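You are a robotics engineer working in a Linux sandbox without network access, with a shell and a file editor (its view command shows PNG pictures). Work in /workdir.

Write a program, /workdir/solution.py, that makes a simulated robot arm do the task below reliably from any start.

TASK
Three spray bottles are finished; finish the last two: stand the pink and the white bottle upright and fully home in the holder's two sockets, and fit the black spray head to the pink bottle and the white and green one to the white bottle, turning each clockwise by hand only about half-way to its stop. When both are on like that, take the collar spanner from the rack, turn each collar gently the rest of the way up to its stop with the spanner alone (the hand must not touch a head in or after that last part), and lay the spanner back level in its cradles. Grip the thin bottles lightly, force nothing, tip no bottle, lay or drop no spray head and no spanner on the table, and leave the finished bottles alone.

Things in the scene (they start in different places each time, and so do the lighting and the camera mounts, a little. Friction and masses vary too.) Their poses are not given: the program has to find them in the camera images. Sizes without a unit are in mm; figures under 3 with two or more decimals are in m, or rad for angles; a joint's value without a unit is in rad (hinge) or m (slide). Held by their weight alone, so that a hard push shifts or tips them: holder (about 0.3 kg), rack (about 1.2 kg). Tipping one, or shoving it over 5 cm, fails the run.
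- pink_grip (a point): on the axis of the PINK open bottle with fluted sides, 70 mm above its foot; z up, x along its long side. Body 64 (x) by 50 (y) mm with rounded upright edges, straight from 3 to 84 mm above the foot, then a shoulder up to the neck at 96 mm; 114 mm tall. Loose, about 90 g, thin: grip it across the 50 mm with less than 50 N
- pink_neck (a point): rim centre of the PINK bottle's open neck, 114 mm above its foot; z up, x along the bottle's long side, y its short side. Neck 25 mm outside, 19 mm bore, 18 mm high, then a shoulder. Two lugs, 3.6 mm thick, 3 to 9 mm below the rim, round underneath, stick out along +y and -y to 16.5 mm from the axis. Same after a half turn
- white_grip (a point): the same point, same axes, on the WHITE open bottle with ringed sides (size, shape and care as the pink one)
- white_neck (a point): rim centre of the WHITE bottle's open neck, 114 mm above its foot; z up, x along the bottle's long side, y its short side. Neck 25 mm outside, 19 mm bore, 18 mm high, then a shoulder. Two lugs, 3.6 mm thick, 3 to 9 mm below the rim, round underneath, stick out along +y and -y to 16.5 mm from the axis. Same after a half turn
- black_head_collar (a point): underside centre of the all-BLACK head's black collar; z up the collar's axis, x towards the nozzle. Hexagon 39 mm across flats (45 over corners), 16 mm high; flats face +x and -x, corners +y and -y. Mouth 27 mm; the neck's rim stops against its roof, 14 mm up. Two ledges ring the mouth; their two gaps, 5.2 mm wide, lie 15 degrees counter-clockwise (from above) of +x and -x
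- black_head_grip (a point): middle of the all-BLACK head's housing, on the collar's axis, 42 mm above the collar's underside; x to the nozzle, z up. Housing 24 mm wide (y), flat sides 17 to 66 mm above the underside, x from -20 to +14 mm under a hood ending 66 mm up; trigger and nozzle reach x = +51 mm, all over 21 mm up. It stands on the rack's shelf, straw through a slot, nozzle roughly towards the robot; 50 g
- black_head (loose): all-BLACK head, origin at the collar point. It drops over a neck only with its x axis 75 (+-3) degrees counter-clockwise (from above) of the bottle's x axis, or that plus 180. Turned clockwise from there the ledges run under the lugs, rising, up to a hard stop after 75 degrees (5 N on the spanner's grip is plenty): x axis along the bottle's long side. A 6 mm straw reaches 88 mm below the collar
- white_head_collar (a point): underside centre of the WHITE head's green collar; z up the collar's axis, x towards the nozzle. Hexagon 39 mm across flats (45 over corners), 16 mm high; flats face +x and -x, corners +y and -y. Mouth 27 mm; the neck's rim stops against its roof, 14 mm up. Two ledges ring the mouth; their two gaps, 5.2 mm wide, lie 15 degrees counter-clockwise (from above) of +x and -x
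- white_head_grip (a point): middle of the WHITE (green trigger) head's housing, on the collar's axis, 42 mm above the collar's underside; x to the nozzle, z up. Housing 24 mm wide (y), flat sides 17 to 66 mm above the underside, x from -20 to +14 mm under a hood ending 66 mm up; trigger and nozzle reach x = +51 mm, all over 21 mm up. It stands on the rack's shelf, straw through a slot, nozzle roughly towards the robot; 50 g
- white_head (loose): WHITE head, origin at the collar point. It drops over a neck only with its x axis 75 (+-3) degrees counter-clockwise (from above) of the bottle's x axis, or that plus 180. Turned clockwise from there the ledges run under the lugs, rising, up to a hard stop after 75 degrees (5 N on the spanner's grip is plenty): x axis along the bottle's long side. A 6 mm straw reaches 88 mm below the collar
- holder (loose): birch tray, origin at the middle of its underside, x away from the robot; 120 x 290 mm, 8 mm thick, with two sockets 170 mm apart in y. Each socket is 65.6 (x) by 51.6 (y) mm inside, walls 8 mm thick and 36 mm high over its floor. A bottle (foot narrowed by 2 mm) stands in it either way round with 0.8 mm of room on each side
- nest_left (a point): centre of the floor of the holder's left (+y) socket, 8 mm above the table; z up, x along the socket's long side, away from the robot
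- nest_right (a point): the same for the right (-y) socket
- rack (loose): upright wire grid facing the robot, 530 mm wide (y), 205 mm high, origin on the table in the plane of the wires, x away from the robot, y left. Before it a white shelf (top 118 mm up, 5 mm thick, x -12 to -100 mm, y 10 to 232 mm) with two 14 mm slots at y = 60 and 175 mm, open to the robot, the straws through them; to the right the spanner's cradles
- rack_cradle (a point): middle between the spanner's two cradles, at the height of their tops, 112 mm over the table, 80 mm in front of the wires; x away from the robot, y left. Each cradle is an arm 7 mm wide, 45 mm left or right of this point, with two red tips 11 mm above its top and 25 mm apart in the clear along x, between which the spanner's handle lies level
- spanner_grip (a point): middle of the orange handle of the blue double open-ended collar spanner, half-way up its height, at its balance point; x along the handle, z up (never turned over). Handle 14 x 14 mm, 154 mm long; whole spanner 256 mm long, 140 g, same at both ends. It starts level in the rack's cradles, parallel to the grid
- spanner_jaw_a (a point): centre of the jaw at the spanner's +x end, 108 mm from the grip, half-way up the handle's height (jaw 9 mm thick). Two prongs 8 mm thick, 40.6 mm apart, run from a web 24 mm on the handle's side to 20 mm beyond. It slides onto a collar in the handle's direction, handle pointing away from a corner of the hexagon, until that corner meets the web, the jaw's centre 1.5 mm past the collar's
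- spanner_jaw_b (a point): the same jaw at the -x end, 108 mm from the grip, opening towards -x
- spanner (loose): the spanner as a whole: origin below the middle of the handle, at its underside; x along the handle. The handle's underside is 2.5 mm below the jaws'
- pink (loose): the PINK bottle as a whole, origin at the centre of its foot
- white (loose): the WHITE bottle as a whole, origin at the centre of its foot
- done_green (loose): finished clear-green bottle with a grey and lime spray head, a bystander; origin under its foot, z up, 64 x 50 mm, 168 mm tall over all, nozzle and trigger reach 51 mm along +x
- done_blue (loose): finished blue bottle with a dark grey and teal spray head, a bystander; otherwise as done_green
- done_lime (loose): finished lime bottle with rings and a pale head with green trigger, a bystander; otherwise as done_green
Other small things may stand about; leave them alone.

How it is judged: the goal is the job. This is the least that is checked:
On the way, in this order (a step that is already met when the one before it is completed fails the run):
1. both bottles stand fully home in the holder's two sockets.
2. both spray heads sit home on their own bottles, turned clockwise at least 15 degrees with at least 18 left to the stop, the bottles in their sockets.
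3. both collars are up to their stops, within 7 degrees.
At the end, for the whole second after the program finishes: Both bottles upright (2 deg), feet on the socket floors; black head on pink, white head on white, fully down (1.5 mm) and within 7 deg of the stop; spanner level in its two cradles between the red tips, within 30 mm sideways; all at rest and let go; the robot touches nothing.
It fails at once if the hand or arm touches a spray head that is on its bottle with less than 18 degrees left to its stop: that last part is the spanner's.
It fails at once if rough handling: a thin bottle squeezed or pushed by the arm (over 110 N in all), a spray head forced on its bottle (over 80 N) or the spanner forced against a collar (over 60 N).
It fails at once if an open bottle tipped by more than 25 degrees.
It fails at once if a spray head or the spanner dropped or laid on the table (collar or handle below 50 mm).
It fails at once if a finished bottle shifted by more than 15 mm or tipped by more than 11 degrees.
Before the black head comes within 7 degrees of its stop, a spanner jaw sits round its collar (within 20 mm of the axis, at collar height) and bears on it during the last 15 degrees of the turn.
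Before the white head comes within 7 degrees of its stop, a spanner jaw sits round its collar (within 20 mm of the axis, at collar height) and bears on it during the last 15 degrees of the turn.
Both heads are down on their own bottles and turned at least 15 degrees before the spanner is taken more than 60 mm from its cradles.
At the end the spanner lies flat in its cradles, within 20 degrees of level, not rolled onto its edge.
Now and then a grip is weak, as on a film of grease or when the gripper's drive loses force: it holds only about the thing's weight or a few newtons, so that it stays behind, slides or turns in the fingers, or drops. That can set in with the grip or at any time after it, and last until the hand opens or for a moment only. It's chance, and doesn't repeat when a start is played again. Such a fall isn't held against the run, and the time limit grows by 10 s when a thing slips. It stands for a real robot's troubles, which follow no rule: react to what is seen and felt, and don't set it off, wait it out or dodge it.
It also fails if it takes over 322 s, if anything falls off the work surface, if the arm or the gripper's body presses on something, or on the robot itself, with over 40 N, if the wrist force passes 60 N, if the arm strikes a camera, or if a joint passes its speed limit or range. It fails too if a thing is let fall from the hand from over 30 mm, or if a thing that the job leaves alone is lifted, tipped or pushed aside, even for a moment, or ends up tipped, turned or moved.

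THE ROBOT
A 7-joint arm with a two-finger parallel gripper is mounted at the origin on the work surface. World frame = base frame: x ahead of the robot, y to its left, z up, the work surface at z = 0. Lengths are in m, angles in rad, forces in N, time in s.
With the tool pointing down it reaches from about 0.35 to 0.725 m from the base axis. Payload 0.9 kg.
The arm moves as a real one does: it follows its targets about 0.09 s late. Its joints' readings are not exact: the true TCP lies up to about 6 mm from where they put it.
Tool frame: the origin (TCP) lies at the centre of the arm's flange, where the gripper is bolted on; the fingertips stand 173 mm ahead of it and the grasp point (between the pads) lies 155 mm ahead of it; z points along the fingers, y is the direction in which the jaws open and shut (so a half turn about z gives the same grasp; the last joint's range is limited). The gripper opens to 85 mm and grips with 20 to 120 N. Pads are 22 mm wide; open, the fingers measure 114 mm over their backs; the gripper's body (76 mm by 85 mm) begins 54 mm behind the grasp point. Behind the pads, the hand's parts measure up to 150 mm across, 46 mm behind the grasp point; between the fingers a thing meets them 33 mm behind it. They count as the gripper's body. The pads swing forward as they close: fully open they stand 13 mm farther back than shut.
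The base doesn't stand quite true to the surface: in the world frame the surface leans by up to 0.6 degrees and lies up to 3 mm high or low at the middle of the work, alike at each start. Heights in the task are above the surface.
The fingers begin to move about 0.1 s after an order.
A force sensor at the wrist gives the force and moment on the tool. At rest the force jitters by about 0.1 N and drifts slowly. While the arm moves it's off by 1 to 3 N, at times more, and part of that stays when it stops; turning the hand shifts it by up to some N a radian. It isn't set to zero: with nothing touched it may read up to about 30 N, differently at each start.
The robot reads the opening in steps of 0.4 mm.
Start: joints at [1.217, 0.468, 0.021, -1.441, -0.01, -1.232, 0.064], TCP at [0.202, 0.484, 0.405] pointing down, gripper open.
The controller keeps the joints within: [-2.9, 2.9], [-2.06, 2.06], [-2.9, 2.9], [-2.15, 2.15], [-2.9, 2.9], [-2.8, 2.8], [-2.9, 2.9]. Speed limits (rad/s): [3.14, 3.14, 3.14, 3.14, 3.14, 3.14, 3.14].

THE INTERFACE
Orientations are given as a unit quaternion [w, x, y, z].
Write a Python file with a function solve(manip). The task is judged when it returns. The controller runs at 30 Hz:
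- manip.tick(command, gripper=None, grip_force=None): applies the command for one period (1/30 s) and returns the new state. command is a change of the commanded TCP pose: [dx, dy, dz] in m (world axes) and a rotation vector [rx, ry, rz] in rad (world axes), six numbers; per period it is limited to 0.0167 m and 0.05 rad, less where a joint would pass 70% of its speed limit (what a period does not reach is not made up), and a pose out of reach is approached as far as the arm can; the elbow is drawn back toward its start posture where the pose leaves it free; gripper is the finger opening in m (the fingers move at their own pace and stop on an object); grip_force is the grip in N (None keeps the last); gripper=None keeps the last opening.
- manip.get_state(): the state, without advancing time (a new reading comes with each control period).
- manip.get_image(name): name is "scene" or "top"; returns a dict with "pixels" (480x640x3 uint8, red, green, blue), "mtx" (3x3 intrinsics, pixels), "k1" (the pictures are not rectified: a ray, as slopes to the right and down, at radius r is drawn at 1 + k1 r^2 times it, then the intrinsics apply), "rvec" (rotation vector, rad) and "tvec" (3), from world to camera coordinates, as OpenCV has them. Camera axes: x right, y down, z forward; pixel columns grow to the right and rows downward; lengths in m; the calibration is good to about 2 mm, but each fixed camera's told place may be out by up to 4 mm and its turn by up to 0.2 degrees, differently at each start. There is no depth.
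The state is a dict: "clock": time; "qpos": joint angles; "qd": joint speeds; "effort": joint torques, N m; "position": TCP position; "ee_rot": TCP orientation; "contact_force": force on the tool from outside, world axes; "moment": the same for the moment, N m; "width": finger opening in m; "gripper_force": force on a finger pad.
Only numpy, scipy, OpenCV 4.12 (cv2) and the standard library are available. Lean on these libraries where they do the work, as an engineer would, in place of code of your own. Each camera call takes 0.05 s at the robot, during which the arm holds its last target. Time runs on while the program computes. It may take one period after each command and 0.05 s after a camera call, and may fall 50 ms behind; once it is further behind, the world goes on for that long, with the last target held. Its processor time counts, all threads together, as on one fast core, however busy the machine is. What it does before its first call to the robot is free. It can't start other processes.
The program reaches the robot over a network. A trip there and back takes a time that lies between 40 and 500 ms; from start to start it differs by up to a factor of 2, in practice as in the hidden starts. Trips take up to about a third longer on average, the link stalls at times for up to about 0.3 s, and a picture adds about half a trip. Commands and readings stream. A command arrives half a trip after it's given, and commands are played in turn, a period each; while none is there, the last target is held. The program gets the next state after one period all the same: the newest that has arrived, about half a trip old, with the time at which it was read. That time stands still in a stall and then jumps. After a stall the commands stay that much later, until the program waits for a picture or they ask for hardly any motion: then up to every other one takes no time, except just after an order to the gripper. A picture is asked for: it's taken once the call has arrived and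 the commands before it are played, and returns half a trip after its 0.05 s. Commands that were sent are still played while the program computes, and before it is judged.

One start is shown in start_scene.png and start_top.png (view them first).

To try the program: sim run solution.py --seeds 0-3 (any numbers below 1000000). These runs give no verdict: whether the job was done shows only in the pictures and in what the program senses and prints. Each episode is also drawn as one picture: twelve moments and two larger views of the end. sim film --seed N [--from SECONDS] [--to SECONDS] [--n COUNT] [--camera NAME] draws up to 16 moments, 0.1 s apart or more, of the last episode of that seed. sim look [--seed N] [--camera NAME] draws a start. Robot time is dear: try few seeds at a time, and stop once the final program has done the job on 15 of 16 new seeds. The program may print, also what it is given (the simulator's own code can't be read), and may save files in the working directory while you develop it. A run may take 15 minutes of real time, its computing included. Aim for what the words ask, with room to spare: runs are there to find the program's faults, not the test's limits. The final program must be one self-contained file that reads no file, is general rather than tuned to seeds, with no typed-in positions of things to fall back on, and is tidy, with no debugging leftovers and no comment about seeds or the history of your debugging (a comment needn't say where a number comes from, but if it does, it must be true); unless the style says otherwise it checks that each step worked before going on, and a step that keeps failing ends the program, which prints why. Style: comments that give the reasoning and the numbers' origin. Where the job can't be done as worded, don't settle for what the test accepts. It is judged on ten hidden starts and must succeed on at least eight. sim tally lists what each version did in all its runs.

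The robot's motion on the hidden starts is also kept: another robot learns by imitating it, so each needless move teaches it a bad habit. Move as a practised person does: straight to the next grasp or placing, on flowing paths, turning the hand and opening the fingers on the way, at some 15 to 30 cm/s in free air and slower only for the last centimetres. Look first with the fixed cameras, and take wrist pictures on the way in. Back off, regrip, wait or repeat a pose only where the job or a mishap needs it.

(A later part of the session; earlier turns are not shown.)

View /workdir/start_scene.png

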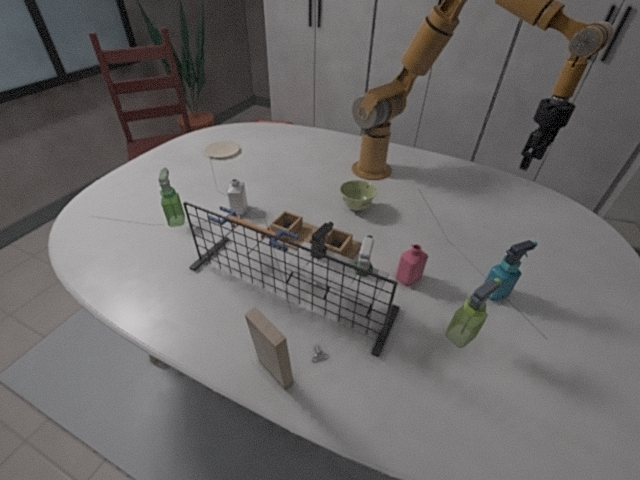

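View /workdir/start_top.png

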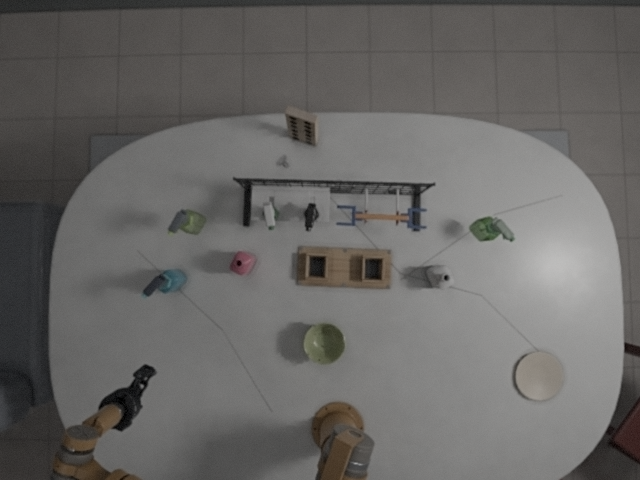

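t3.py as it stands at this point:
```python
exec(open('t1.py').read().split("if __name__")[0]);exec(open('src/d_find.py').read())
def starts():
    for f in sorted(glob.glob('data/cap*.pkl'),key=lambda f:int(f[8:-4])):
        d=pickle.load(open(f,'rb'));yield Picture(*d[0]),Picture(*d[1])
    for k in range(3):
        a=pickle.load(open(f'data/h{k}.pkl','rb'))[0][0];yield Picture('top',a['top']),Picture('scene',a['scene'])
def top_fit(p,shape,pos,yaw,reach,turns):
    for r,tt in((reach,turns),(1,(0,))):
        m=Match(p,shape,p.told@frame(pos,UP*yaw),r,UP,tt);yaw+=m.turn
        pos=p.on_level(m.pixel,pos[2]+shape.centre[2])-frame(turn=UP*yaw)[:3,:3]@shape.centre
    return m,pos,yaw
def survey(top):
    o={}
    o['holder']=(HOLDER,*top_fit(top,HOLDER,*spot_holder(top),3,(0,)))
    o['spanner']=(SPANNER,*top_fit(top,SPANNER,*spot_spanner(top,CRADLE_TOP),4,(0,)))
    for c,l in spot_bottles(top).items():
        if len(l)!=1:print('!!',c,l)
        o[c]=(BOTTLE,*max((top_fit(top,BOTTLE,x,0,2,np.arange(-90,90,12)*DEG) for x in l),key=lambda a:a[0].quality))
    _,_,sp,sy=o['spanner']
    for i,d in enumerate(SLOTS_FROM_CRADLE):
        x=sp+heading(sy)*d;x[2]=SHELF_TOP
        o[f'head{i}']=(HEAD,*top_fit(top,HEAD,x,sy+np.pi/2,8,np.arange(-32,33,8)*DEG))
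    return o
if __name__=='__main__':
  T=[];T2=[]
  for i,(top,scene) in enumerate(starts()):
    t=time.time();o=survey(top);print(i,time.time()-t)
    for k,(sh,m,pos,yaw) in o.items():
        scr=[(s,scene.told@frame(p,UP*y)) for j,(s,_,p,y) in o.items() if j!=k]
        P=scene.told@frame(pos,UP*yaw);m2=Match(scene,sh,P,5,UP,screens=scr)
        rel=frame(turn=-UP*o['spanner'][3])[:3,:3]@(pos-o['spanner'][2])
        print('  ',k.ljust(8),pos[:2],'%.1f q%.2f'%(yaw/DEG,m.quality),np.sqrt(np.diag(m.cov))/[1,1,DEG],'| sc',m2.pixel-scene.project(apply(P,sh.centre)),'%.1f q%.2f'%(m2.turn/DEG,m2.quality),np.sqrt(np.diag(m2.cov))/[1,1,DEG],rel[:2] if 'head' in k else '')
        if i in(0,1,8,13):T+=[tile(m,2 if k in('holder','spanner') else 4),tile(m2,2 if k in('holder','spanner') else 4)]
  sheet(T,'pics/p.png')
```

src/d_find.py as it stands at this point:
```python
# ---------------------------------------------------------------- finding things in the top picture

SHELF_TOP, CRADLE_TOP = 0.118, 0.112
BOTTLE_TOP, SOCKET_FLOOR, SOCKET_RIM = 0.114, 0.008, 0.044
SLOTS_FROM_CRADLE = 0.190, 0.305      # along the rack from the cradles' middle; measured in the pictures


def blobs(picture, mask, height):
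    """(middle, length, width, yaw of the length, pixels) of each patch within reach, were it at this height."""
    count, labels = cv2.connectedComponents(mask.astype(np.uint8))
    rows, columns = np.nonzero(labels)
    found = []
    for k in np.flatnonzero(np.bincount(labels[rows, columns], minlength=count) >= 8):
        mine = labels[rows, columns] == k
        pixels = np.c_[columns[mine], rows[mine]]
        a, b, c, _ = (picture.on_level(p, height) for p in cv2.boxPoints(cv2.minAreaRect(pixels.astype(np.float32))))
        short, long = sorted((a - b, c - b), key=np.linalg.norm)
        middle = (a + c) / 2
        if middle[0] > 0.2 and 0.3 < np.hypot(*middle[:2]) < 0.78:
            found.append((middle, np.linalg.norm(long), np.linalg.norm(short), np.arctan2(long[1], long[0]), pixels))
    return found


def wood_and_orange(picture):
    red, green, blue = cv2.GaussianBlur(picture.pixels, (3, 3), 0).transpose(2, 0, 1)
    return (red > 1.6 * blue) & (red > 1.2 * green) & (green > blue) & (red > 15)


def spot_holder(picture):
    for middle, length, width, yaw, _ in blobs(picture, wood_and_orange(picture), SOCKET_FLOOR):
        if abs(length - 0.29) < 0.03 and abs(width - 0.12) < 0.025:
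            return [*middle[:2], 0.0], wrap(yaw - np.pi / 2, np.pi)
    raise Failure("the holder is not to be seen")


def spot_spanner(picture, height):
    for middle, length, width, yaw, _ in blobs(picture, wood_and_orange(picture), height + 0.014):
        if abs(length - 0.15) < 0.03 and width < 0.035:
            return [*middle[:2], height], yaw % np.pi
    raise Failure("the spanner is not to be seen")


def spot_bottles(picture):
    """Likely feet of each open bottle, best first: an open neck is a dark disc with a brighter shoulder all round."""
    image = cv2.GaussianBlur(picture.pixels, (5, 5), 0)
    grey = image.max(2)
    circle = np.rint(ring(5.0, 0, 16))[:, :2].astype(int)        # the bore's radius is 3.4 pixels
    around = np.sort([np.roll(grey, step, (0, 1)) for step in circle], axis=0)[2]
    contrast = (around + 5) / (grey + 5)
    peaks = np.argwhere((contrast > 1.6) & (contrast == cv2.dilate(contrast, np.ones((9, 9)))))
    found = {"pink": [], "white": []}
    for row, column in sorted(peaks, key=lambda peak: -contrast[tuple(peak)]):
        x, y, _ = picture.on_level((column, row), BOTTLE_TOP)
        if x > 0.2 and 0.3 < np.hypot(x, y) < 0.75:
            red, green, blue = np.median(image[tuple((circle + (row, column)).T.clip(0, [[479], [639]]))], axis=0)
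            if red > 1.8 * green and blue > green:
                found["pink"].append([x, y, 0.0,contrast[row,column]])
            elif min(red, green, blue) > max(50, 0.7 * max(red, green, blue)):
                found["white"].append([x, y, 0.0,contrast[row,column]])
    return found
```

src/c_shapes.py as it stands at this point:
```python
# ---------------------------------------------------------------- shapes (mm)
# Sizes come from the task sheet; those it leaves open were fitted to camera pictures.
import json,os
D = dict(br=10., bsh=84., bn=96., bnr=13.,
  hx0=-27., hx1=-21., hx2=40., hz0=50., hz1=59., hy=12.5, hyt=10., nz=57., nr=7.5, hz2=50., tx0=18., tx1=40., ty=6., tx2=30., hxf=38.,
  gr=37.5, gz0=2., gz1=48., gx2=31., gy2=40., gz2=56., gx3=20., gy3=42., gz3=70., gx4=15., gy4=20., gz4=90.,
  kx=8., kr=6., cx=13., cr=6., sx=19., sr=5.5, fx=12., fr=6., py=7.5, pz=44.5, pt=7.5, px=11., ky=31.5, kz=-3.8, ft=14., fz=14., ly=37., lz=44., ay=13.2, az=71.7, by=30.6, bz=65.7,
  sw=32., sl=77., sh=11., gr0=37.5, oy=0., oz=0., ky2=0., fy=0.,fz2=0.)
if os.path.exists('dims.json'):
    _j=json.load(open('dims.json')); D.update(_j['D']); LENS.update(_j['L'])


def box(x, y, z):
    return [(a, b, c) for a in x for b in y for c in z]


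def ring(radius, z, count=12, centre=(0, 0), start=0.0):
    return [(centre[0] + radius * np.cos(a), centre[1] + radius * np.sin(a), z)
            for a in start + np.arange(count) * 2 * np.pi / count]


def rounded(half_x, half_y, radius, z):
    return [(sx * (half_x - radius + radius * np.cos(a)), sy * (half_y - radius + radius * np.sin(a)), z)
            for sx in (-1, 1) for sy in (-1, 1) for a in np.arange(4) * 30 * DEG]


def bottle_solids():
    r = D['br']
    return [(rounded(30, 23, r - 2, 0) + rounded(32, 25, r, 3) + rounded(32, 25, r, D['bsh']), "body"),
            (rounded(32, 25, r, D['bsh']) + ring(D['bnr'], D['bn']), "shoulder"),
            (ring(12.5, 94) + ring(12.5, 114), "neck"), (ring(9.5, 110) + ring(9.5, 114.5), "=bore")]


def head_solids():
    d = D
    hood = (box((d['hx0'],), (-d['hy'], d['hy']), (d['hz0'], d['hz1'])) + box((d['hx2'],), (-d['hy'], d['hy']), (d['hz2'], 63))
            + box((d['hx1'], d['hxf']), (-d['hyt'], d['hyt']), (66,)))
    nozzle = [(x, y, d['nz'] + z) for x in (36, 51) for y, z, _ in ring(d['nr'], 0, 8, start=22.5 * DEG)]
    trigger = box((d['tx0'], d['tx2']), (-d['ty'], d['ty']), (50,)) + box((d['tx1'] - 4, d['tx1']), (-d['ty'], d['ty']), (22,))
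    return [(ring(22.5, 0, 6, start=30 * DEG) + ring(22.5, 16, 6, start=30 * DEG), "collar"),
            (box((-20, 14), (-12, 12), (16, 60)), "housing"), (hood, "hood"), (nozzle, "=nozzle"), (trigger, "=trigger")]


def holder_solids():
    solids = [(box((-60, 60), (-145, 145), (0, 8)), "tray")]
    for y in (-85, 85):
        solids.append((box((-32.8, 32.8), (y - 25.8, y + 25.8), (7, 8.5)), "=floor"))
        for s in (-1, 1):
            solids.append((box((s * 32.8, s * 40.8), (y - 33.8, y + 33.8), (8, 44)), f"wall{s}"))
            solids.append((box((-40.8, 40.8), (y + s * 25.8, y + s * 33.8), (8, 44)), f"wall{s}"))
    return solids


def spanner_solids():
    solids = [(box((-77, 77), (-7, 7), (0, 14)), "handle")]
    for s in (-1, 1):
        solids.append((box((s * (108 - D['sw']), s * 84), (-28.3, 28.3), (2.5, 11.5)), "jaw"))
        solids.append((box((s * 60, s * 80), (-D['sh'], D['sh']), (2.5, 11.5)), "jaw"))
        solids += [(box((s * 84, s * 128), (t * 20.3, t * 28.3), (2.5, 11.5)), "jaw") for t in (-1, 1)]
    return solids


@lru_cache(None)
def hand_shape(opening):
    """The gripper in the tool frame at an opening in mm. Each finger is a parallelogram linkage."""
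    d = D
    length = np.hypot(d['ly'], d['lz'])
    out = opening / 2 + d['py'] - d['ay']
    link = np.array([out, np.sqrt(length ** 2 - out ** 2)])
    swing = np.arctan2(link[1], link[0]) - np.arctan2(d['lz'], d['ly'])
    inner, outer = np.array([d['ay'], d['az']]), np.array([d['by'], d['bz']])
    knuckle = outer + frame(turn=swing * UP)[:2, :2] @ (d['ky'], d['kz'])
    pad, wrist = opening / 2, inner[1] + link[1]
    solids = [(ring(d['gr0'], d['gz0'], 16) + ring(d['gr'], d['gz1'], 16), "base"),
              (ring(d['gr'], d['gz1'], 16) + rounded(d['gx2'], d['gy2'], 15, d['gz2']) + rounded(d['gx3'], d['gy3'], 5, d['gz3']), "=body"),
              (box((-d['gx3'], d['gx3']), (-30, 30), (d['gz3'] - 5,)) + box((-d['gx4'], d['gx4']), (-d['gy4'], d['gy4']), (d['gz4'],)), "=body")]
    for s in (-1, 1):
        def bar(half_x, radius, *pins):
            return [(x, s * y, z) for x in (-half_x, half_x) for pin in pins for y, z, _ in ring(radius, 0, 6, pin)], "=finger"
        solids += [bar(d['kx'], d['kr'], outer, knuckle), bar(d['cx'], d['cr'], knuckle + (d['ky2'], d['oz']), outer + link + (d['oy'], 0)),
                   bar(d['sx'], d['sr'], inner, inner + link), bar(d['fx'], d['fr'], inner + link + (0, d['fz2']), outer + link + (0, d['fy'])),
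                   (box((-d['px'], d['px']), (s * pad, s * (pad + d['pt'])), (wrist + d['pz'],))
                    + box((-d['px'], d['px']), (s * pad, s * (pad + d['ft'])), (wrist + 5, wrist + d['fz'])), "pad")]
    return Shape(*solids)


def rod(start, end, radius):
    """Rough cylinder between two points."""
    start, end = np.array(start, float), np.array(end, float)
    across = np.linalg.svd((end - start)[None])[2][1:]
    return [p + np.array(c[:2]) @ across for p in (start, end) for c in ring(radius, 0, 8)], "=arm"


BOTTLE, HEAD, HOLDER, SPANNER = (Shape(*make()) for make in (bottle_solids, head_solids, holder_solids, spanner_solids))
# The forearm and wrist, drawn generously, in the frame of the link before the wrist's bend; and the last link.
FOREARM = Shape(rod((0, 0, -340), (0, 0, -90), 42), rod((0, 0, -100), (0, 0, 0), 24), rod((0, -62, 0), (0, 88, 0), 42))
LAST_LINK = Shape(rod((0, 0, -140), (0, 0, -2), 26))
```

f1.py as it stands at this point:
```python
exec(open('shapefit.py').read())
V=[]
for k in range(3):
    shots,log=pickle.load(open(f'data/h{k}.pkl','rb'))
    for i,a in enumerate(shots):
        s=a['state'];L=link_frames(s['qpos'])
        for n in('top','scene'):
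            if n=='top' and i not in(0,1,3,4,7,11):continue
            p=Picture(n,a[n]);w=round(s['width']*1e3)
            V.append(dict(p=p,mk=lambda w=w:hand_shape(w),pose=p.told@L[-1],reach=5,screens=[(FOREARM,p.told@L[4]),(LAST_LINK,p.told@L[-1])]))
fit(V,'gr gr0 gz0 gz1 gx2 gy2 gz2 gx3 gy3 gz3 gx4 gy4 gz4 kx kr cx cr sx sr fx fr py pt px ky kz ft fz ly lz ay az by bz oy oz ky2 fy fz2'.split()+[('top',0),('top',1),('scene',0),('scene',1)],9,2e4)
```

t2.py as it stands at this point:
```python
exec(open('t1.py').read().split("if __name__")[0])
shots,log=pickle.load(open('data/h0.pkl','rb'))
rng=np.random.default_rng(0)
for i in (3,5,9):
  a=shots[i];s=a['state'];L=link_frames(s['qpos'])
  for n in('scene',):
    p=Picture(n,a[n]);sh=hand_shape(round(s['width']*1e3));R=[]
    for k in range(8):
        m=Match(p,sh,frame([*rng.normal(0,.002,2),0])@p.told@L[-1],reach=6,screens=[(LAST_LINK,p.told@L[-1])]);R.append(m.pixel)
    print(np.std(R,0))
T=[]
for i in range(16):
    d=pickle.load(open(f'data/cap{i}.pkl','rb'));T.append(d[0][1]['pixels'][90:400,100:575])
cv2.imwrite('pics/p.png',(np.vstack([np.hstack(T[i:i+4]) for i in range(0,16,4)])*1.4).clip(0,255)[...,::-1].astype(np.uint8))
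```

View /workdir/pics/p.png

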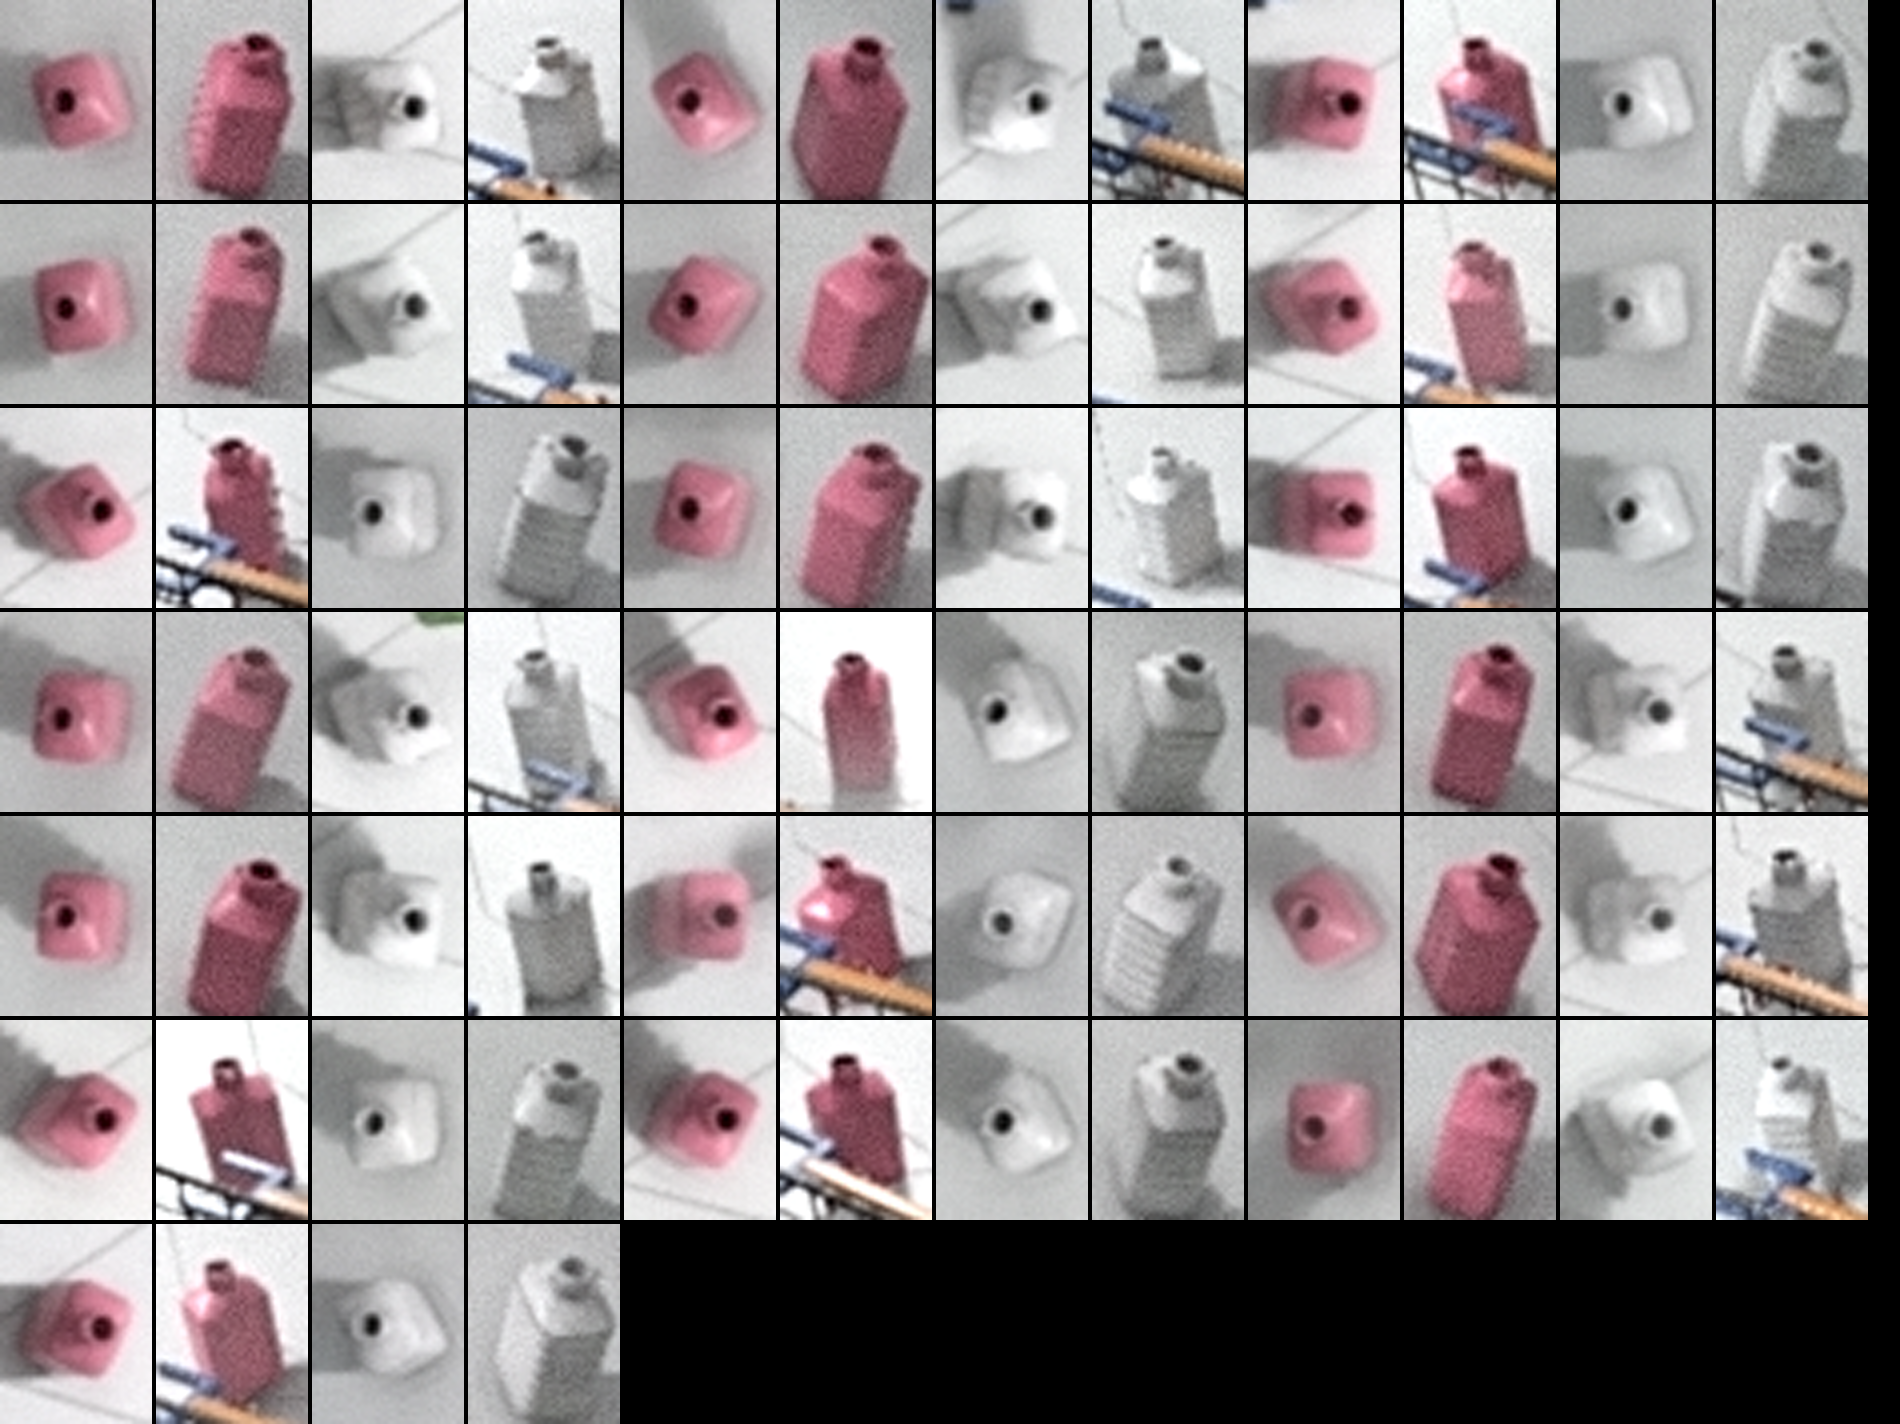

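```bash
cd /workdir; python3 - <<'E'
s=open('src/d_find.py').read()
s=s.replace(",contrast[row,column]])","])").replace("0.190, 0.305","0.200, 0.315").replace("axis=0)[2]","axis=0)[1]").replace("contrast > 1.6","contrast > 1.4")
open('src/d_find.py','w').write(s)
s=open('src/c_shapes.py').read()
s=s.replace("    solids = [(box((-60, 60), (-145, 145), (0, 8)), \"tray\")]\n","    solids = []\n")
s=s.replace("(ring(9.5, 110) + ring(9.5, 114.5), \"=bore\")]","(ring(D['bore'], 110) + ring(D['bore'], D['borez']), \"=bore\"),\n            (box((-1.8, 1.8), (-16.5, 16.5), (105, 111)), \"neck\")]")
s=s.replace("gr0=37.5,","gr0=37.5, bore=9.5, borez=114.9, bx=32., by_=25., hzb=50., tz=22., tx3=36., nx=36., hx3=40.,")
s=s.replace("rounded(32, 25, r, 3) + rounded(32, 25, r, D['bsh'])","rounded(D['bx'], D['by_'], r, 3) + rounded(D['bx'], D['by_'], r, D['bsh'])").replace("(rounded(32, 25, r, D['bsh'])","(rounded(D['bx'], D['by_'], r, D['bsh'])")
s=s.replace("box((d['tx1'] - 4, d['tx1']), (-d['ty'], d['ty']), (22,))","box((d['tx3'], d['tx1']), (-d['ty'], d['ty']), (d['tz'],))")
open('src/c_shapes.py','w').write(s)
s=open('t3.py').read()
s=s.replace("        if len(l)!=1:print('!!',c,l)\n","        l=[x for x in l if x[0]<o['spanner'][2][0]-.06][:1]\n")
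open('t3.py','w').write(s)
E
cat > f2.py <<'E'
exec(open('shapefit.py').read());exec(open("t3.py").read().split("\nif __name__")[0])
V={}
for i,(top,scene) in enumerate(starts()):
    o=survey(top)
    for k,(sh,m,pos,yaw) in o.items():
        mk={HEAD:head_solids,BOTTLE:bottle_solids,SPANNER:spanner_solids,HOLDER:holder_solids}[sh]
        for p in(top,scene):
            scr=[(s,p.told@frame(x,UP*y)) for j,(s,_,x,y) in o.items() if j!=k]
            V.setdefault(mk,[]).append(dict(p=p,mk=lambda mk=mk:Shape(*mk()),pose=p.told@frame(pos,UP*yaw),reach=5,axis=UP,screens=scr))
fit(V[head_solids],'hx0 hx1 hx2 hz0 hz1 hy hyt nz nr hz2 tx0 tx1 ty tx2 hxf tz tx3'.split(),8,1e4)
fit(V[bottle_solids],'br bsh bn bore bx by_'.split(),5,1e4)
fit(V[spanner_solids],'sw sh'.split(),4,1e4)
E
export OMP_NUM_THREADS=1 OPENBLAS_NUM_THREADS=1; time python3 f2.py; python3 t3.py | head -70
```

```text
0 0.34021707542870144 0.5591826147104273
1 0.3139461532422716 0.5897849208063135
2 0.301041137689687 0.6085367174724954
3 0.2960440348771472 0.6162317240596732
4 0.2946753957068101 0.6201126627696866
5 0.2932274136031332 0.6232082884003644
6 0.29134382934904673 0.6238192392927552
7 0.29140624006220167 0.6242324742984258
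{'hx0': -24.65, 'hx1': -16.82, 'hx2': 39.63, 'hz0': 51.52, 'hz1': 59.61, 'hy': 11.13, 'hyt': 8.62, 'nz': 57.6, 'nr': 7.25, 'hz2': 52.87, 'tx0': 18.0, 'tx1': 41.53, 'ty': 6.06, 'tx2': 27.15, 'hxf': 39.54, 'tz': 22.85, 'tx3': 37.5}
0 0.3137082196858978 0.39376553006536863
1 0.2957416030117567 0.42243784692868624
2 0.29209447735869587 0.434319856594685
3 0.29104120582207194 0.4390997942087245
4 0.29086493073384656 0.43907883881225623
{'br': 10.68, 'bsh': 84.51, 'bn': 94.24, 'bore': 8.65, 'bx': 30.96, 'by_': 23.33}
0 0.5456524285208564 0.5266527218449353
1 0.5415993040478164 0.5307007926085415
2 0.5408022932820753 0.5318577957249598
3 0.5410280551823154 0.5318709816021944
{'sw': 32.59, 'sh': 11.96}
0 0.43097472190856934
   holder   [ 0.49  -0.012] -3.8 q0.68 [0.015 0.034 0.026] | sc [ 1.67  -0.716] 0.0 q0.62 [0.018 0.017 0.038] 
   spanner  [ 0.65  -0.121] 86.8 q0.61 [0.036 0.019 0.029] | sc [ 2.218 -1.319] -0.3 q0.48 [0.046 0.028 0.054] 
   pink     [0.489 0.308] 16.6 q0.31 [0.056 0.051 0.388] | sc [ 0.771 -0.319] 1.3 q0.43 [0.044 0.046 0.355] 
   white    [ 0.477 -0.276] 13.5 q0.43 [0.035 0.031 0.299] | sc [ 1.796 -0.893] 0.4 q0.47 [0.035 0.042 0.382] 
   head0    [0.655 0.079] 180.5 q0.72 [0.023 0.037 0.141] | sc [ 1.543 -1.12 ] 0.1 q0.54 [0.04  0.035 0.214] [0.2   0.006]
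   head1    [0.66  0.194] 165.6 q0.63 [0.042 0.052 0.224] | sc [ 1.353 -1.092] 1.0 q0.56 [0.035 0.033 0.173] [0.315 0.007]
1 0.41489386558532715
   holder   [0.487 0.034] 4.0 q0.65 [0.018 0.024 0.026] | sc [-2.118  0.539] -0.1 q0.57 [0.028 0.021 0.051] 
   spanner  [ 0.638 -0.139] 89.0 q0.61 [0.029 0.019 0.029] | sc [-2.169 -0.257] -0.9 q0.44 [0.047 0.029 0.049] 
   pink     [0.51  0.297] 33.2 q0.40 [0.043 0.049 0.349] | sc [-2.748  1.344] 0.9 q0.57 [0.029 0.03  0.308] 
   white    [ 0.534 -0.287] -18.3 q0.41 [0.032 0.036 0.321] | sc [-2.234 -0.022] -4.0 q0.55 [0.042 0.033 0.534] 
   head0    [0.641 0.064] 177.9 q0.74 [0.028 0.03  0.161] | sc [-3.094  0.524] -0.4 q0.50 [0.04  0.044 0.204] [0.203 0.001]
   head1    [0.643 0.179] 180.3 q0.79 [0.028 0.029 0.145] | sc [-3.431 -0.077] -0.7 q0.39 [0.051 0.084 0.25 ] [0.318 0.   ]
2 0.4070100784301758
   holder   [ 0.481 -0.019] 0.8 q0.63 [0.017 0.031 0.03 ] | sc [ 0.966 -0.038] -0.1 q0.67 [0.017 0.016 0.037] 
   spanner  [ 0.637 -0.143] 87.6 q0.62 [0.036 0.019 0.028] | sc [ 1.056 -0.847] -0.4 q0.45 [0.055 0.034 0.064] 
   pink     [ 0.53 -0.31] -9.8 q0.52 [0.045 0.034 0.288] | sc [ 0.794 -0.874] -1.2 q0.66 [0.039 0.04  0.627] 
   white    [0.46  0.336] 20.0 q0.37 [0.043 0.045 0.325] | sc [0.965 0.923] -0.6 q0.45 [0.037 0.034 0.29 ] 
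   head0    [0.645 0.058] 177.5 q0.78 [0.021 0.026 0.12 ] | sc [ 1.088 -0.446] 0.6 q0.54 [0.03  0.04  0.155] [0.201 0.   ]
   head1    [0.647 0.173] 191.4 q0.70 [0.042 0.047 0.185] | sc [0.851 0.274] -1.1 q0.63 [0.031 0.026 0.141] [0.317 0.003]
3 0.3985416889190674
   holder   [ 0.498 -0.013] -4.6 q0.67 [0.016 0.029 0.027] | sc [ 0.764 -3.232] -0.1 q0.55 [0.022 0.023 0.045] 
   spanner  [ 0.659 -0.116] 91.0 q0.62 [0.035 0.018 0.027] | sc [ 0.815 -3.64 ] -0.5 q0.47 [0.042 0.026 0.06 ] 
   pink     [0.467 0.282] 9.5 q0.39 [0.049 0.048 0.332] | sc [ 0.057 -3.208] 1.3 q0.52 [0.042 0.038 0.38 ] 
   white    [ 0.505 -0.324] 29.8 q0.44 [0.033 0.033 0.301] | sc [ 0.438 -3.387] 3.6 q0.53 [0.039 0.035 0.479] 
   head0    [0.652 0.085] 171.4 q0.76 [0.031 0.04  0.17 ] | sc [ 0.292 -3.857] -0.7 q0.45 [0.043 0.038 0.214] [0.201 0.003]
   head1    [0.651 0.201] 166.1 q0.62 [0.038 0.047 0.181] | sc [ 0.022 -4.071] -0.3 q0.57 [0.036 0.033 0.182] [0.317 0.003]
4 0.4122343063354492
   holder   [0.493 0.021] -2.3 q0.66 [0.017 0.028 0.028] | sc [ 1.196 -0.584] -0.4 q0.56 [0.023 0.023 0.046] 
   spanner  [ 0.651 -0.119] 93.2 q0.61 [0.034 0.018 0.027] | sc [ 1.182 -1.705] -0.3 q0.49 [0.042 0.025 0.049] 
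   pink     [0.473 0.28 ] -32.1 q0.23 [0.055 0.062 0.422] | sc [1.358 0.198] -1.3 q0.49 [0.034 0.036 0.283] 
   white    [ 0.443 -0.315] 27.5 q0.42 [0.031 0.029 0.269] | sc [ 0.868 -1.755] 1.0 q0.54 [0.039 0.036 0.414] 
   head0    [0.641 0.08 ] 174.6 q0.72 [0.027 0.037 0.151] | sc [ 1.024 -0.987] 0.3 q0.54 [0.039 0.035 0.173] [ 0.199 -0.002]
   head1    [0.636 0.195] 183.3 q0.72 [0.034 0.045 0.167] | sc [0.719 0.117] -0.6 q0.52 [0.041 0.033 0.171] [ 0.314 -0.002]
5 0.42697834968566895
   holder   [ 0.502 -0.018] -3.4 q0.64 [0.018 0.035 0.03 ] | sc [0.752 0.027] -0.1 q0.55 [0.027 0.023 0.051] 
   spanner  [ 0.649 -0.164] 92.8 q0.65 [0.032 0.015 0.023] | sc [ 0.513 -0.253] -1.0 q0.54 [0.04  0.024 0.05 ] 
   pink     [ 0.491 -0.331] 29.9 q0.56 [0.042 0.03  0.314] | sc [ 0.266 -0.673] 0.8 q0.60 [0.035 0.038 0.327] 
   white    [0.477 0.33 ] 6.0 q0.37 [0.041 0.042 0.311] | sc [1.083 0.807] 1.2 q0.39 [0.045 0.037 0.346] 
   head0    [0.646 0.036] 176.0 q0.74 [0.024 0.031 0.139] | sc [ 1.018 -0.399] 0.4 q0.48 [0.042 0.039 0.221] [ 0.199 -0.006]
   head1    [0.641 0.151] 193.7 q0.71 [0.036 0.042 0.18 ] | sc [1.36  0.335] 0.3 q0.57 [0.036 0.031 0.163] [ 0.314 -0.007]
6 0.3910791873931885
   holder   [ 0.503 -0.012] 2.5 q0.65 [0.017 0.03  0.03 ] | sc [ 1.301 -1.517] 0.5 q0.55 [0.023 0.024 0.049] 
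   spanner  [ 0.659 -0.115] 93.0 q0.64 [0.027 0.018 0.024] | sc [ 2.155 -2.461] 0.1 q0.40 [0.051 0.029 0.054] 
   pink     [ 0.533 -0.276] 29.9 q0.47 [0.044 0.037 0.322] | sc [ 1.637 -1.64 ] 2.4 q0.62 [0.035 0.045 0.296] 
   white    [0.485 0.327] 5.7 q0.35 [0.043 0.043 0.346] | sc [ 0.953 -1.606] -0.2 q0.46 [0.038 0.034 0.291] 
   head0    [0.652 0.084] 168.4 q0.74 [0.026 0.039 0.148] | sc [ 2.024 -2.198] 1.8 q0.43 [0.043 0.044 0.206] [ 0.199 -0.003]
   head1    [0.646 0.2  ] 190.5 q0.75 [0.031 0.029 0.151] | sc [ 0.996 -2.145] -0.7 q0.53 [0.038 0.033 0.171] [ 0.316 -0.003]
7 0.4803149700164795
   holder   [0.487 0.027] 2.5 q0.70 [0.015 0.021 0.025] | sc [0.028 0.555] -0.1 q0.48 [0.044 0.032 0.072] 
   spanner  [ 0.648 -0.147] 89.7 q0.59 [0.033 0.02  0.029] | sc [ 0.084 -0.472] -0.7 q0.49 [0.041 0.025 0.05 ] 
   pink     [0.525 0.281] -16.5 q0.28 [0.045 0.053 0.382] | sc [0.054 1.368] -0.3 q0.47 [0.035 0.037 0.255] 
   white    [ 0.441 -0.345] -4.4 q0.37 [0.04  0.036 0.328] | sc [-0.221 -0.689] -4.8 q0.43 [0.054 0.05  0.517] 
   head0    [0.652 0.054] 176.0 q0.72 [0.023 0.042 0.138] | sc [-0.147  0.546] 0.1 q0.47 [0.046 0.036 0.206] [ 0.201 -0.003]
   head1    [0.654 0.17 ] 171.5 q0.68 [0.036 0.045 0.166] | sc [0.342 0.821] 2.0 q0.46 [0.045 0.038 0.239] [ 0.317 -0.004]
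8 0.39617919921875
   holder   [ 0.476 -0.001] -4.1 q0.67 [0.015 0.032 0.026] | sc [-0.746 -0.017] -0.3 q0.66 [0.016 0.015 0.032] 
   spanner  [ 0.634 -0.113] 88.2 q0.62 [0.032 0.018 0.026] | sc [-0.835 -0.651] -0.5 q0.48 [0.045 0.029 0.057] 
   pink     [ 0.472 -0.308] -2.7 q0.56 [0.045 0.031 0.26 ] | sc [-0.795 -0.858] -0.5 q0.70 [0.025 0.031 0.492] 
   white    [0.524 0.284] 20.6 q0.38 [0.036 0.038 0.32 ] | sc [-0.591  0.653] -1.5 q0.47 [0.036 0.034 0.281] 
   head0    [0.639 0.09 ] 185.6 q0.75 [0.027 0.034 0.149] | sc [-1.197  0.133] -0.2 q0.56 [0.034 0.03  0.172] [0.202 0.002]
   head1    [0.644 0.204] 176.8 q0.72 [0.037 0.033 0.177] | sc [-1.057  0.175] 0.8 q0.59 [0.035 0.045 0.184] [0.317 0.   ]
9 0.4655470848083496
   holder   [ 0.495 -0.006] 3.5 q0.66 [0.017 0.026 0.029] | sc [-0.421  0.257] 0.1 q0.52 [0.022 0.023 0.047] 
   spanner  [ 0.648 -0.135] 91.0 q0.63 [0.024 0.017 0.024] | sc [-0.495 -0.727] 0.2 q0.41 [0.059 0.032 0.068] 
   pink     [0.489 0.337] -6.2 q0.28 [0.055 0.058 0.426] | sc [-0.964  0.65 ] -0.2 q0.52 [0.038 0.034 0.307] 
   white    [ 0.505 -0.355] 25.9 q0.32 [0.034 0.031 0.395] | sc [-0.175 -0.469] 0.5 q0.55 [0.037 0.043 0.425] 
   head0    [0.643 0.066] 181.2 q0.73 [0.025 0.037 0.138] | sc [-1.028  0.082] -0.4 q0.52 [0.038 0.032 0.195] [0.201 0.002]
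   head1    [0.642 0.181] 168.5 q0.76 [0.037 0.038 0.176] | sc [-1.234 -0.146] -0.7 q0.56 [0.037 0.04  0.177] [0.316 0.001]

real	0m52.282s
user	2m47.737s
sys	0m2.455s
```

```bash
cd /workdir; python3 - <<'E'
import json
j=json.load(open('dims.json'));D=j['D']
for k in 'gz0 gz1 gz2 gz3 gz4 az bz'.split(): D[k]+=1.5
json.dump(j,open('dims.json','w'))
E
cat > ba.py <<'E'
exec(open("t3.py").read().split("\nif __name__")[0])
from scipy.optimize import least_squares
from scipy.sparse import lil_matrix
import sys
M=[];B={};S={}
def blk(n,x,s):B[n]=np.array(x,float);S[n]=np.ones(len(x))*s
PER=int(sys.argv[1])
blk('table',[0,0,0],[.003,.01,.01]);blk('q',[0]*7,.005);blk('hz',[0],.001)
for n in('top','scene'):blk('K'+n,[0,0,0,0],[.005,2,2,.01])
for i,(top,scene) in enumerate(starts()):
    o=survey(top)
    for n in('top','scene'):blk((n,i),[0]*6,[.0023]*3+[.1*DEG]*3)
    for k,(sh,m,pos,yaw) in o.items():
        blk((k,i),pos[:2],1)
        scr=[(s,scene.told@frame(p,UP*y)) for j,(s,_,p,y) in o.items() if j!=k]
        m2=Match(scene,sh,scene.told@frame(pos,UP*yaw),5,UP,screens=scr)
        for p,mm in((top,m),(scene,m2)):M.append((k,i,p,mm.pixel,frame([0,0,pos[2]],UP*yaw)@[*sh.centre,1],.15))
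    if i>=16:
        blk(('q',i),[0]*7,.003 if PER else 1e-6)
        for j,a in enumerate(pickle.load(open(f'data/h{i-16}.pkl','rb'))[0]):
            s=a['state'];L=link_frames(s['qpos']);sh=hand_shape(round(s['width']*1e3))
            for n in('top','scene'):
                p=Picture(n,a[n]);m=Match(p,sh,p.told@L[-1],reach=4,screens=[(FOREARM,p.told@L[4]),(LAST_LINK,p.told@L[-1])])
                sd=np.sqrt(np.trace(m.cov))
                if sd<.07:M.append((f'hand{j}',i,p,m.pixel,(s['qpos'],sh.centre),np.hypot(.1,3*sd)))
idx={};n=0
for k in B:idx[k]=slice(n,n+len(B[k]));n+=len(B[k])
x0=np.concatenate(list(B.values()));sg=np.concatenate(list(S.values()))
def one(x,k,i,p,px,c,s):
    if 'hand' in k:P=apply(link_frames(c[0]+x[idx['q']]+x[idx['q',i]])[-1],c[1]+[0,0,x[idx['hz']][0]])
    else:
        t=x[idx['table']];P=apply(frame([.5,0,t[0]],[t[1],t[2],0]),c[:3]+[*x[idx[k,i]],0]-[.5,0,0])
    e=x[idx[p.name,i]];K=x[idx['K'+p.name]]
    X=apply(frame(e[:3],e[3:])@p.told,P);u=p.project(X)
    return (u-p.mtx[:2,2])*(1+K[0]+K[3]*((X[:2]/X[2])**2).sum())+p.mtx[:2,2]+K[1:3]-px
def res(z):
    x=x0+z*np.minimum(sg,.01);return np.r_[np.concatenate([one(x,*m)/m[-1] for m in M]),(x-x0)/sg]
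sp=lil_matrix((2*len(M)+n,n));sp[2*len(M):]=np.eye(n)
for r,(k,i,p,*_) in enumerate(M):
    for b in ([ 'q',('q',i),'hz'] if 'hand' in k else ['table',(k,i)])+[(p.name,i),'K'+p.name]:sp[2*r:2*r+2,idx[b]]=1
from scipy.optimize._numdiff import approx_derivative
z=np.zeros(n)
for it in range(3):
    J=approx_derivative(res,z,sparsity=sp,method='2-point').toarray();r=res(z);z-=np.linalg.lstsq(J,r,rcond=None)[0]
sd=np.sqrt(np.diag(np.linalg.inv(J.T@J)))*np.minimum(sg,.01)
x=x0+z*np.minimum(sg,.01);print('cost',(res(z)**2).sum())
for k in B:
    if isinstance(k,str) or k[0]=='q':print(k,x[idx[k]]*1e3,sd[idx[k]]*1e3)
for nm in('top','scene'):
    E=np.array([x[idx[nm,i]] for i in range(19)])*1e3;print(nm,E.mean(0),E.std(0))
G={}
for m in M:G.setdefault((m[2].name,m[0]),[]).append(one(x,*m))
for k in sorted(G):print(k,np.mean(G[k],0),np.std(G[k],0),len(G[k]))
for a in pickle.load(open(f'data/h0.pkl','rb'))[0]:
    q=a['state']['qpos'];A,Bq=link_frames(q)[-1],link_frames(q+x[idx['q']])[-1];print(a['state']['position'],(apply(Bq,[0,0,.155])-apply(A,[0,0,.155]))*1e3,Rotation.from_matrix(Bq[:3,:3]@A[:3,:3].T).as_rotvec()/DEG)
E
python3 ba.py 0; python3 ba.py 1 | head -12
```

```text
cost 383.199428325922
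table [ 3.068 -9.493 -1.469] [0.831 0.666 1.572]
q [ 3.146 -7.654 -0.277 -2.746  7.744  4.469 -0.   ] [1.137 1.145 1.235 1.32  2.822 2.384 5.   ]
hz [0.617] [0.8]
Ktop [  3.341 545.773  83.547  -2.179] [  1.298 381.677 466.571   1.817]
Kscene [  3.061  34.193 265.326  -0.309] [  1.589 300.045 343.566   1.539]
('q', 16) [-0. -0. -0. -0. -0.  0.  0.] [0.001 0.001 0.001 0.001 0.001 0.001 0.001]
('q', 17) [ 0. -0.  0.  0.  0.  0.  0.] [0.001 0.001 0.001 0.001 0.001 0.001 0.001]
('q', 18) [-0.  0. -0. -0. -0. -0. -0.] [0.001 0.001 0.001 0.001 0.001 0.001 0.001]
top [-0.849 -0.183 -0.183  0.018 -0.062  0.111] [1.32  1.287 1.244 0.897 0.668 1.422]
scene [-0.522  0.154  0.216 -0.138 -0.092 -0.269] [1.295 1.245 1.254 1.126 0.818 1.294]
('scene', 'hand0') [0.015 0.209] [0.045 0.13 ] 3
('scene', 'hand1') [ 0.123 -0.173] [0.039 0.056] 3
('scene', 'hand10') [0.012 0.018] [0.042 0.066] 3
('scene', 'hand11') [0.048 0.073] [0.065 0.075] 3
('scene', 'hand2') [-0.112 -0.04 ] [0.069 0.053] 3
('scene', 'hand3') [-0.01  -0.005] [0.035 0.031] 3
('scene', 'hand4') [-0.043 -0.016] [0.057 0.046] 3
('scene', 'hand5') [ 0.045 -0.038] [0.019 0.005] 3
('scene', 'hand6') [-0.041  0.038] [0.018 0.047] 3
('scene', 'hand7') [-0.011  0.03 ] [0.054 0.086] 3
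('scene', 'hand8') [ 0.02  -0.129] [0.006 0.058] 3
('scene', 'hand9') [-0.009  0.156] [0.005 0.062] 3
('scene', 'head0') [ 0.062 -0.034] [0.094 0.1  ] 19
('scene', 'head1') [-0.008 -0.   ] [0.134 0.122] 19
('scene', 'holder') [-0.038 -0.028] [0.074 0.08 ] 19
('scene', 'pink') [0.011 0.005] [0.049 0.069] 19
('scene', 'spanner') [-0.034  0.039] [0.061 0.139] 19
('scene', 'white') [0.004 0.022] [0.076 0.084] 19
('top', 'hand0') [-0.049 -0.072] [0.065 0.058] 3
('top', 'hand1') [0.248 0.294] [0.041 0.047] 3
('top', 'hand10') [0.28  0.046] [0.099 0.084] 3
('top', 'hand11') [-0.067 -0.031] [0.069 0.103] 3
('top', 'hand2') [-0.063 -0.058] [0.095 0.023] 3
('top', 'hand3') [-0.036 -0.011] [0.032 0.041] 3
('top', 'hand4') [-0.29  -0.199] [0.037 0.115] 2
('top', 'hand5') [-0.476  0.013] [0. 0.] 1
('top', 'hand7') [ 0.183 -0.095] [0. 0.] 1
('top', 'hand8') [-0.022 -0.328] [0. 0.] 1
('top', 'head0') [ 0.051 -0.056] [0.091 0.095] 19
('top', 'head1') [-0.008  0.005] [0.164 0.101] 19
('top', 'holder') [-0.044 -0.001] [0.057 0.071] 19
('top', 'pink') [ 0.008 -0.003] [0.048 0.05 ] 19
('top', 'spanner') [-0.018  0.045] [0.05  0.114] 19
('top', 'white') [0.005 0.008] [0.079 0.06 ] 19
[0.202 0.485 0.404] [-3.349  1.337  2.828] [0.639 0.206 0.02 ]
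[0.42  0.3   0.406] [-1.923  2.873  2.721] [ 0.707 -0.159  0.005]
[0.48  0.28  0.316] [-1.293  3.317  3.151] [ 0.637 -0.249 -0.057]
[0.48  0.085 0.316] [-0.135  3.226  2.688] [ 0.495 -0.453 -0.097]
[0.48  0.085 0.316] [-0.355  3.201  2.705] [ 0.435 -0.42  -0.084]
[ 0.48  -0.085  0.316] [0.852 3.113 2.709] [ 0.283 -0.565 -0.09 ]
[ 0.48  -0.085  0.316] [1.067 3.043 2.659] [ 0.325 -0.614 -0.102]
[ 0.471 -0.28   0.315] [2.238 2.717 3.098] [ 0.088 -0.674 -0.063]
[ 0.47  -0.2    0.406] [1.275 3.343 2.728] [ 0.191 -0.624  0.016]
[ 0.62  -0.13   0.396] [0.874 4.124 3.594] [ 0.3   -0.541  0.116]
[0.62  0.1   0.406] [-0.447  4.     3.567] [ 0.531 -0.439  0.098]
[0.4   0.15  0.356] [-1.138  2.85   2.205] [ 0.502 -0.332 -0.072]
cost 375.1033058959338
table [ 3.024 -9.468 -1.516] [0.832 0.666 1.573]
q [ 2.779 -6.924 -0.182 -2.575  6.956  4.164  0.   ] [1.93  1.935 1.979 2.026 3.048 2.713 5.   ]
hz [0.624] [0.801]
Ktop [  3.32  549.954  58.127  -2.11 ] [  1.3   382.049 467.416   1.821]
Kscene [  3.081  22.118 266.558  -0.291] [  1.594 300.593 343.816   1.541]
('q', 16) [-0.055 -0.742 -0.753 -0.645  0.583  0.977  0.   ] [2.02  1.831 2.012 2.005 2.664 2.484 3.   ]
('q', 17) [ 0.786 -1.904  1.486 -0.741  1.136  1.19  -0.   ] [2.026 1.844 2.029 2.021 2.7   2.513 3.   ]
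('q', 18) [ 0.269  0.153 -0.799  0.459  0.785 -0.668  0.   ] [2.028 1.832 2.023 2.008 2.697 2.512 3.   ]
top [-0.848 -0.172 -0.183  0.017 -0.066  0.099] [1.36  1.278 1.219 0.899 0.679 1.174]
scene [-0.527  0.158  0.215 -0.136 -0.088 -0.257] [1.324 1.268 1.227 1.08  0.781 1.342]
('scene', 'hand0') [0.016 0.208] [0.009 0.16 ] 3
```

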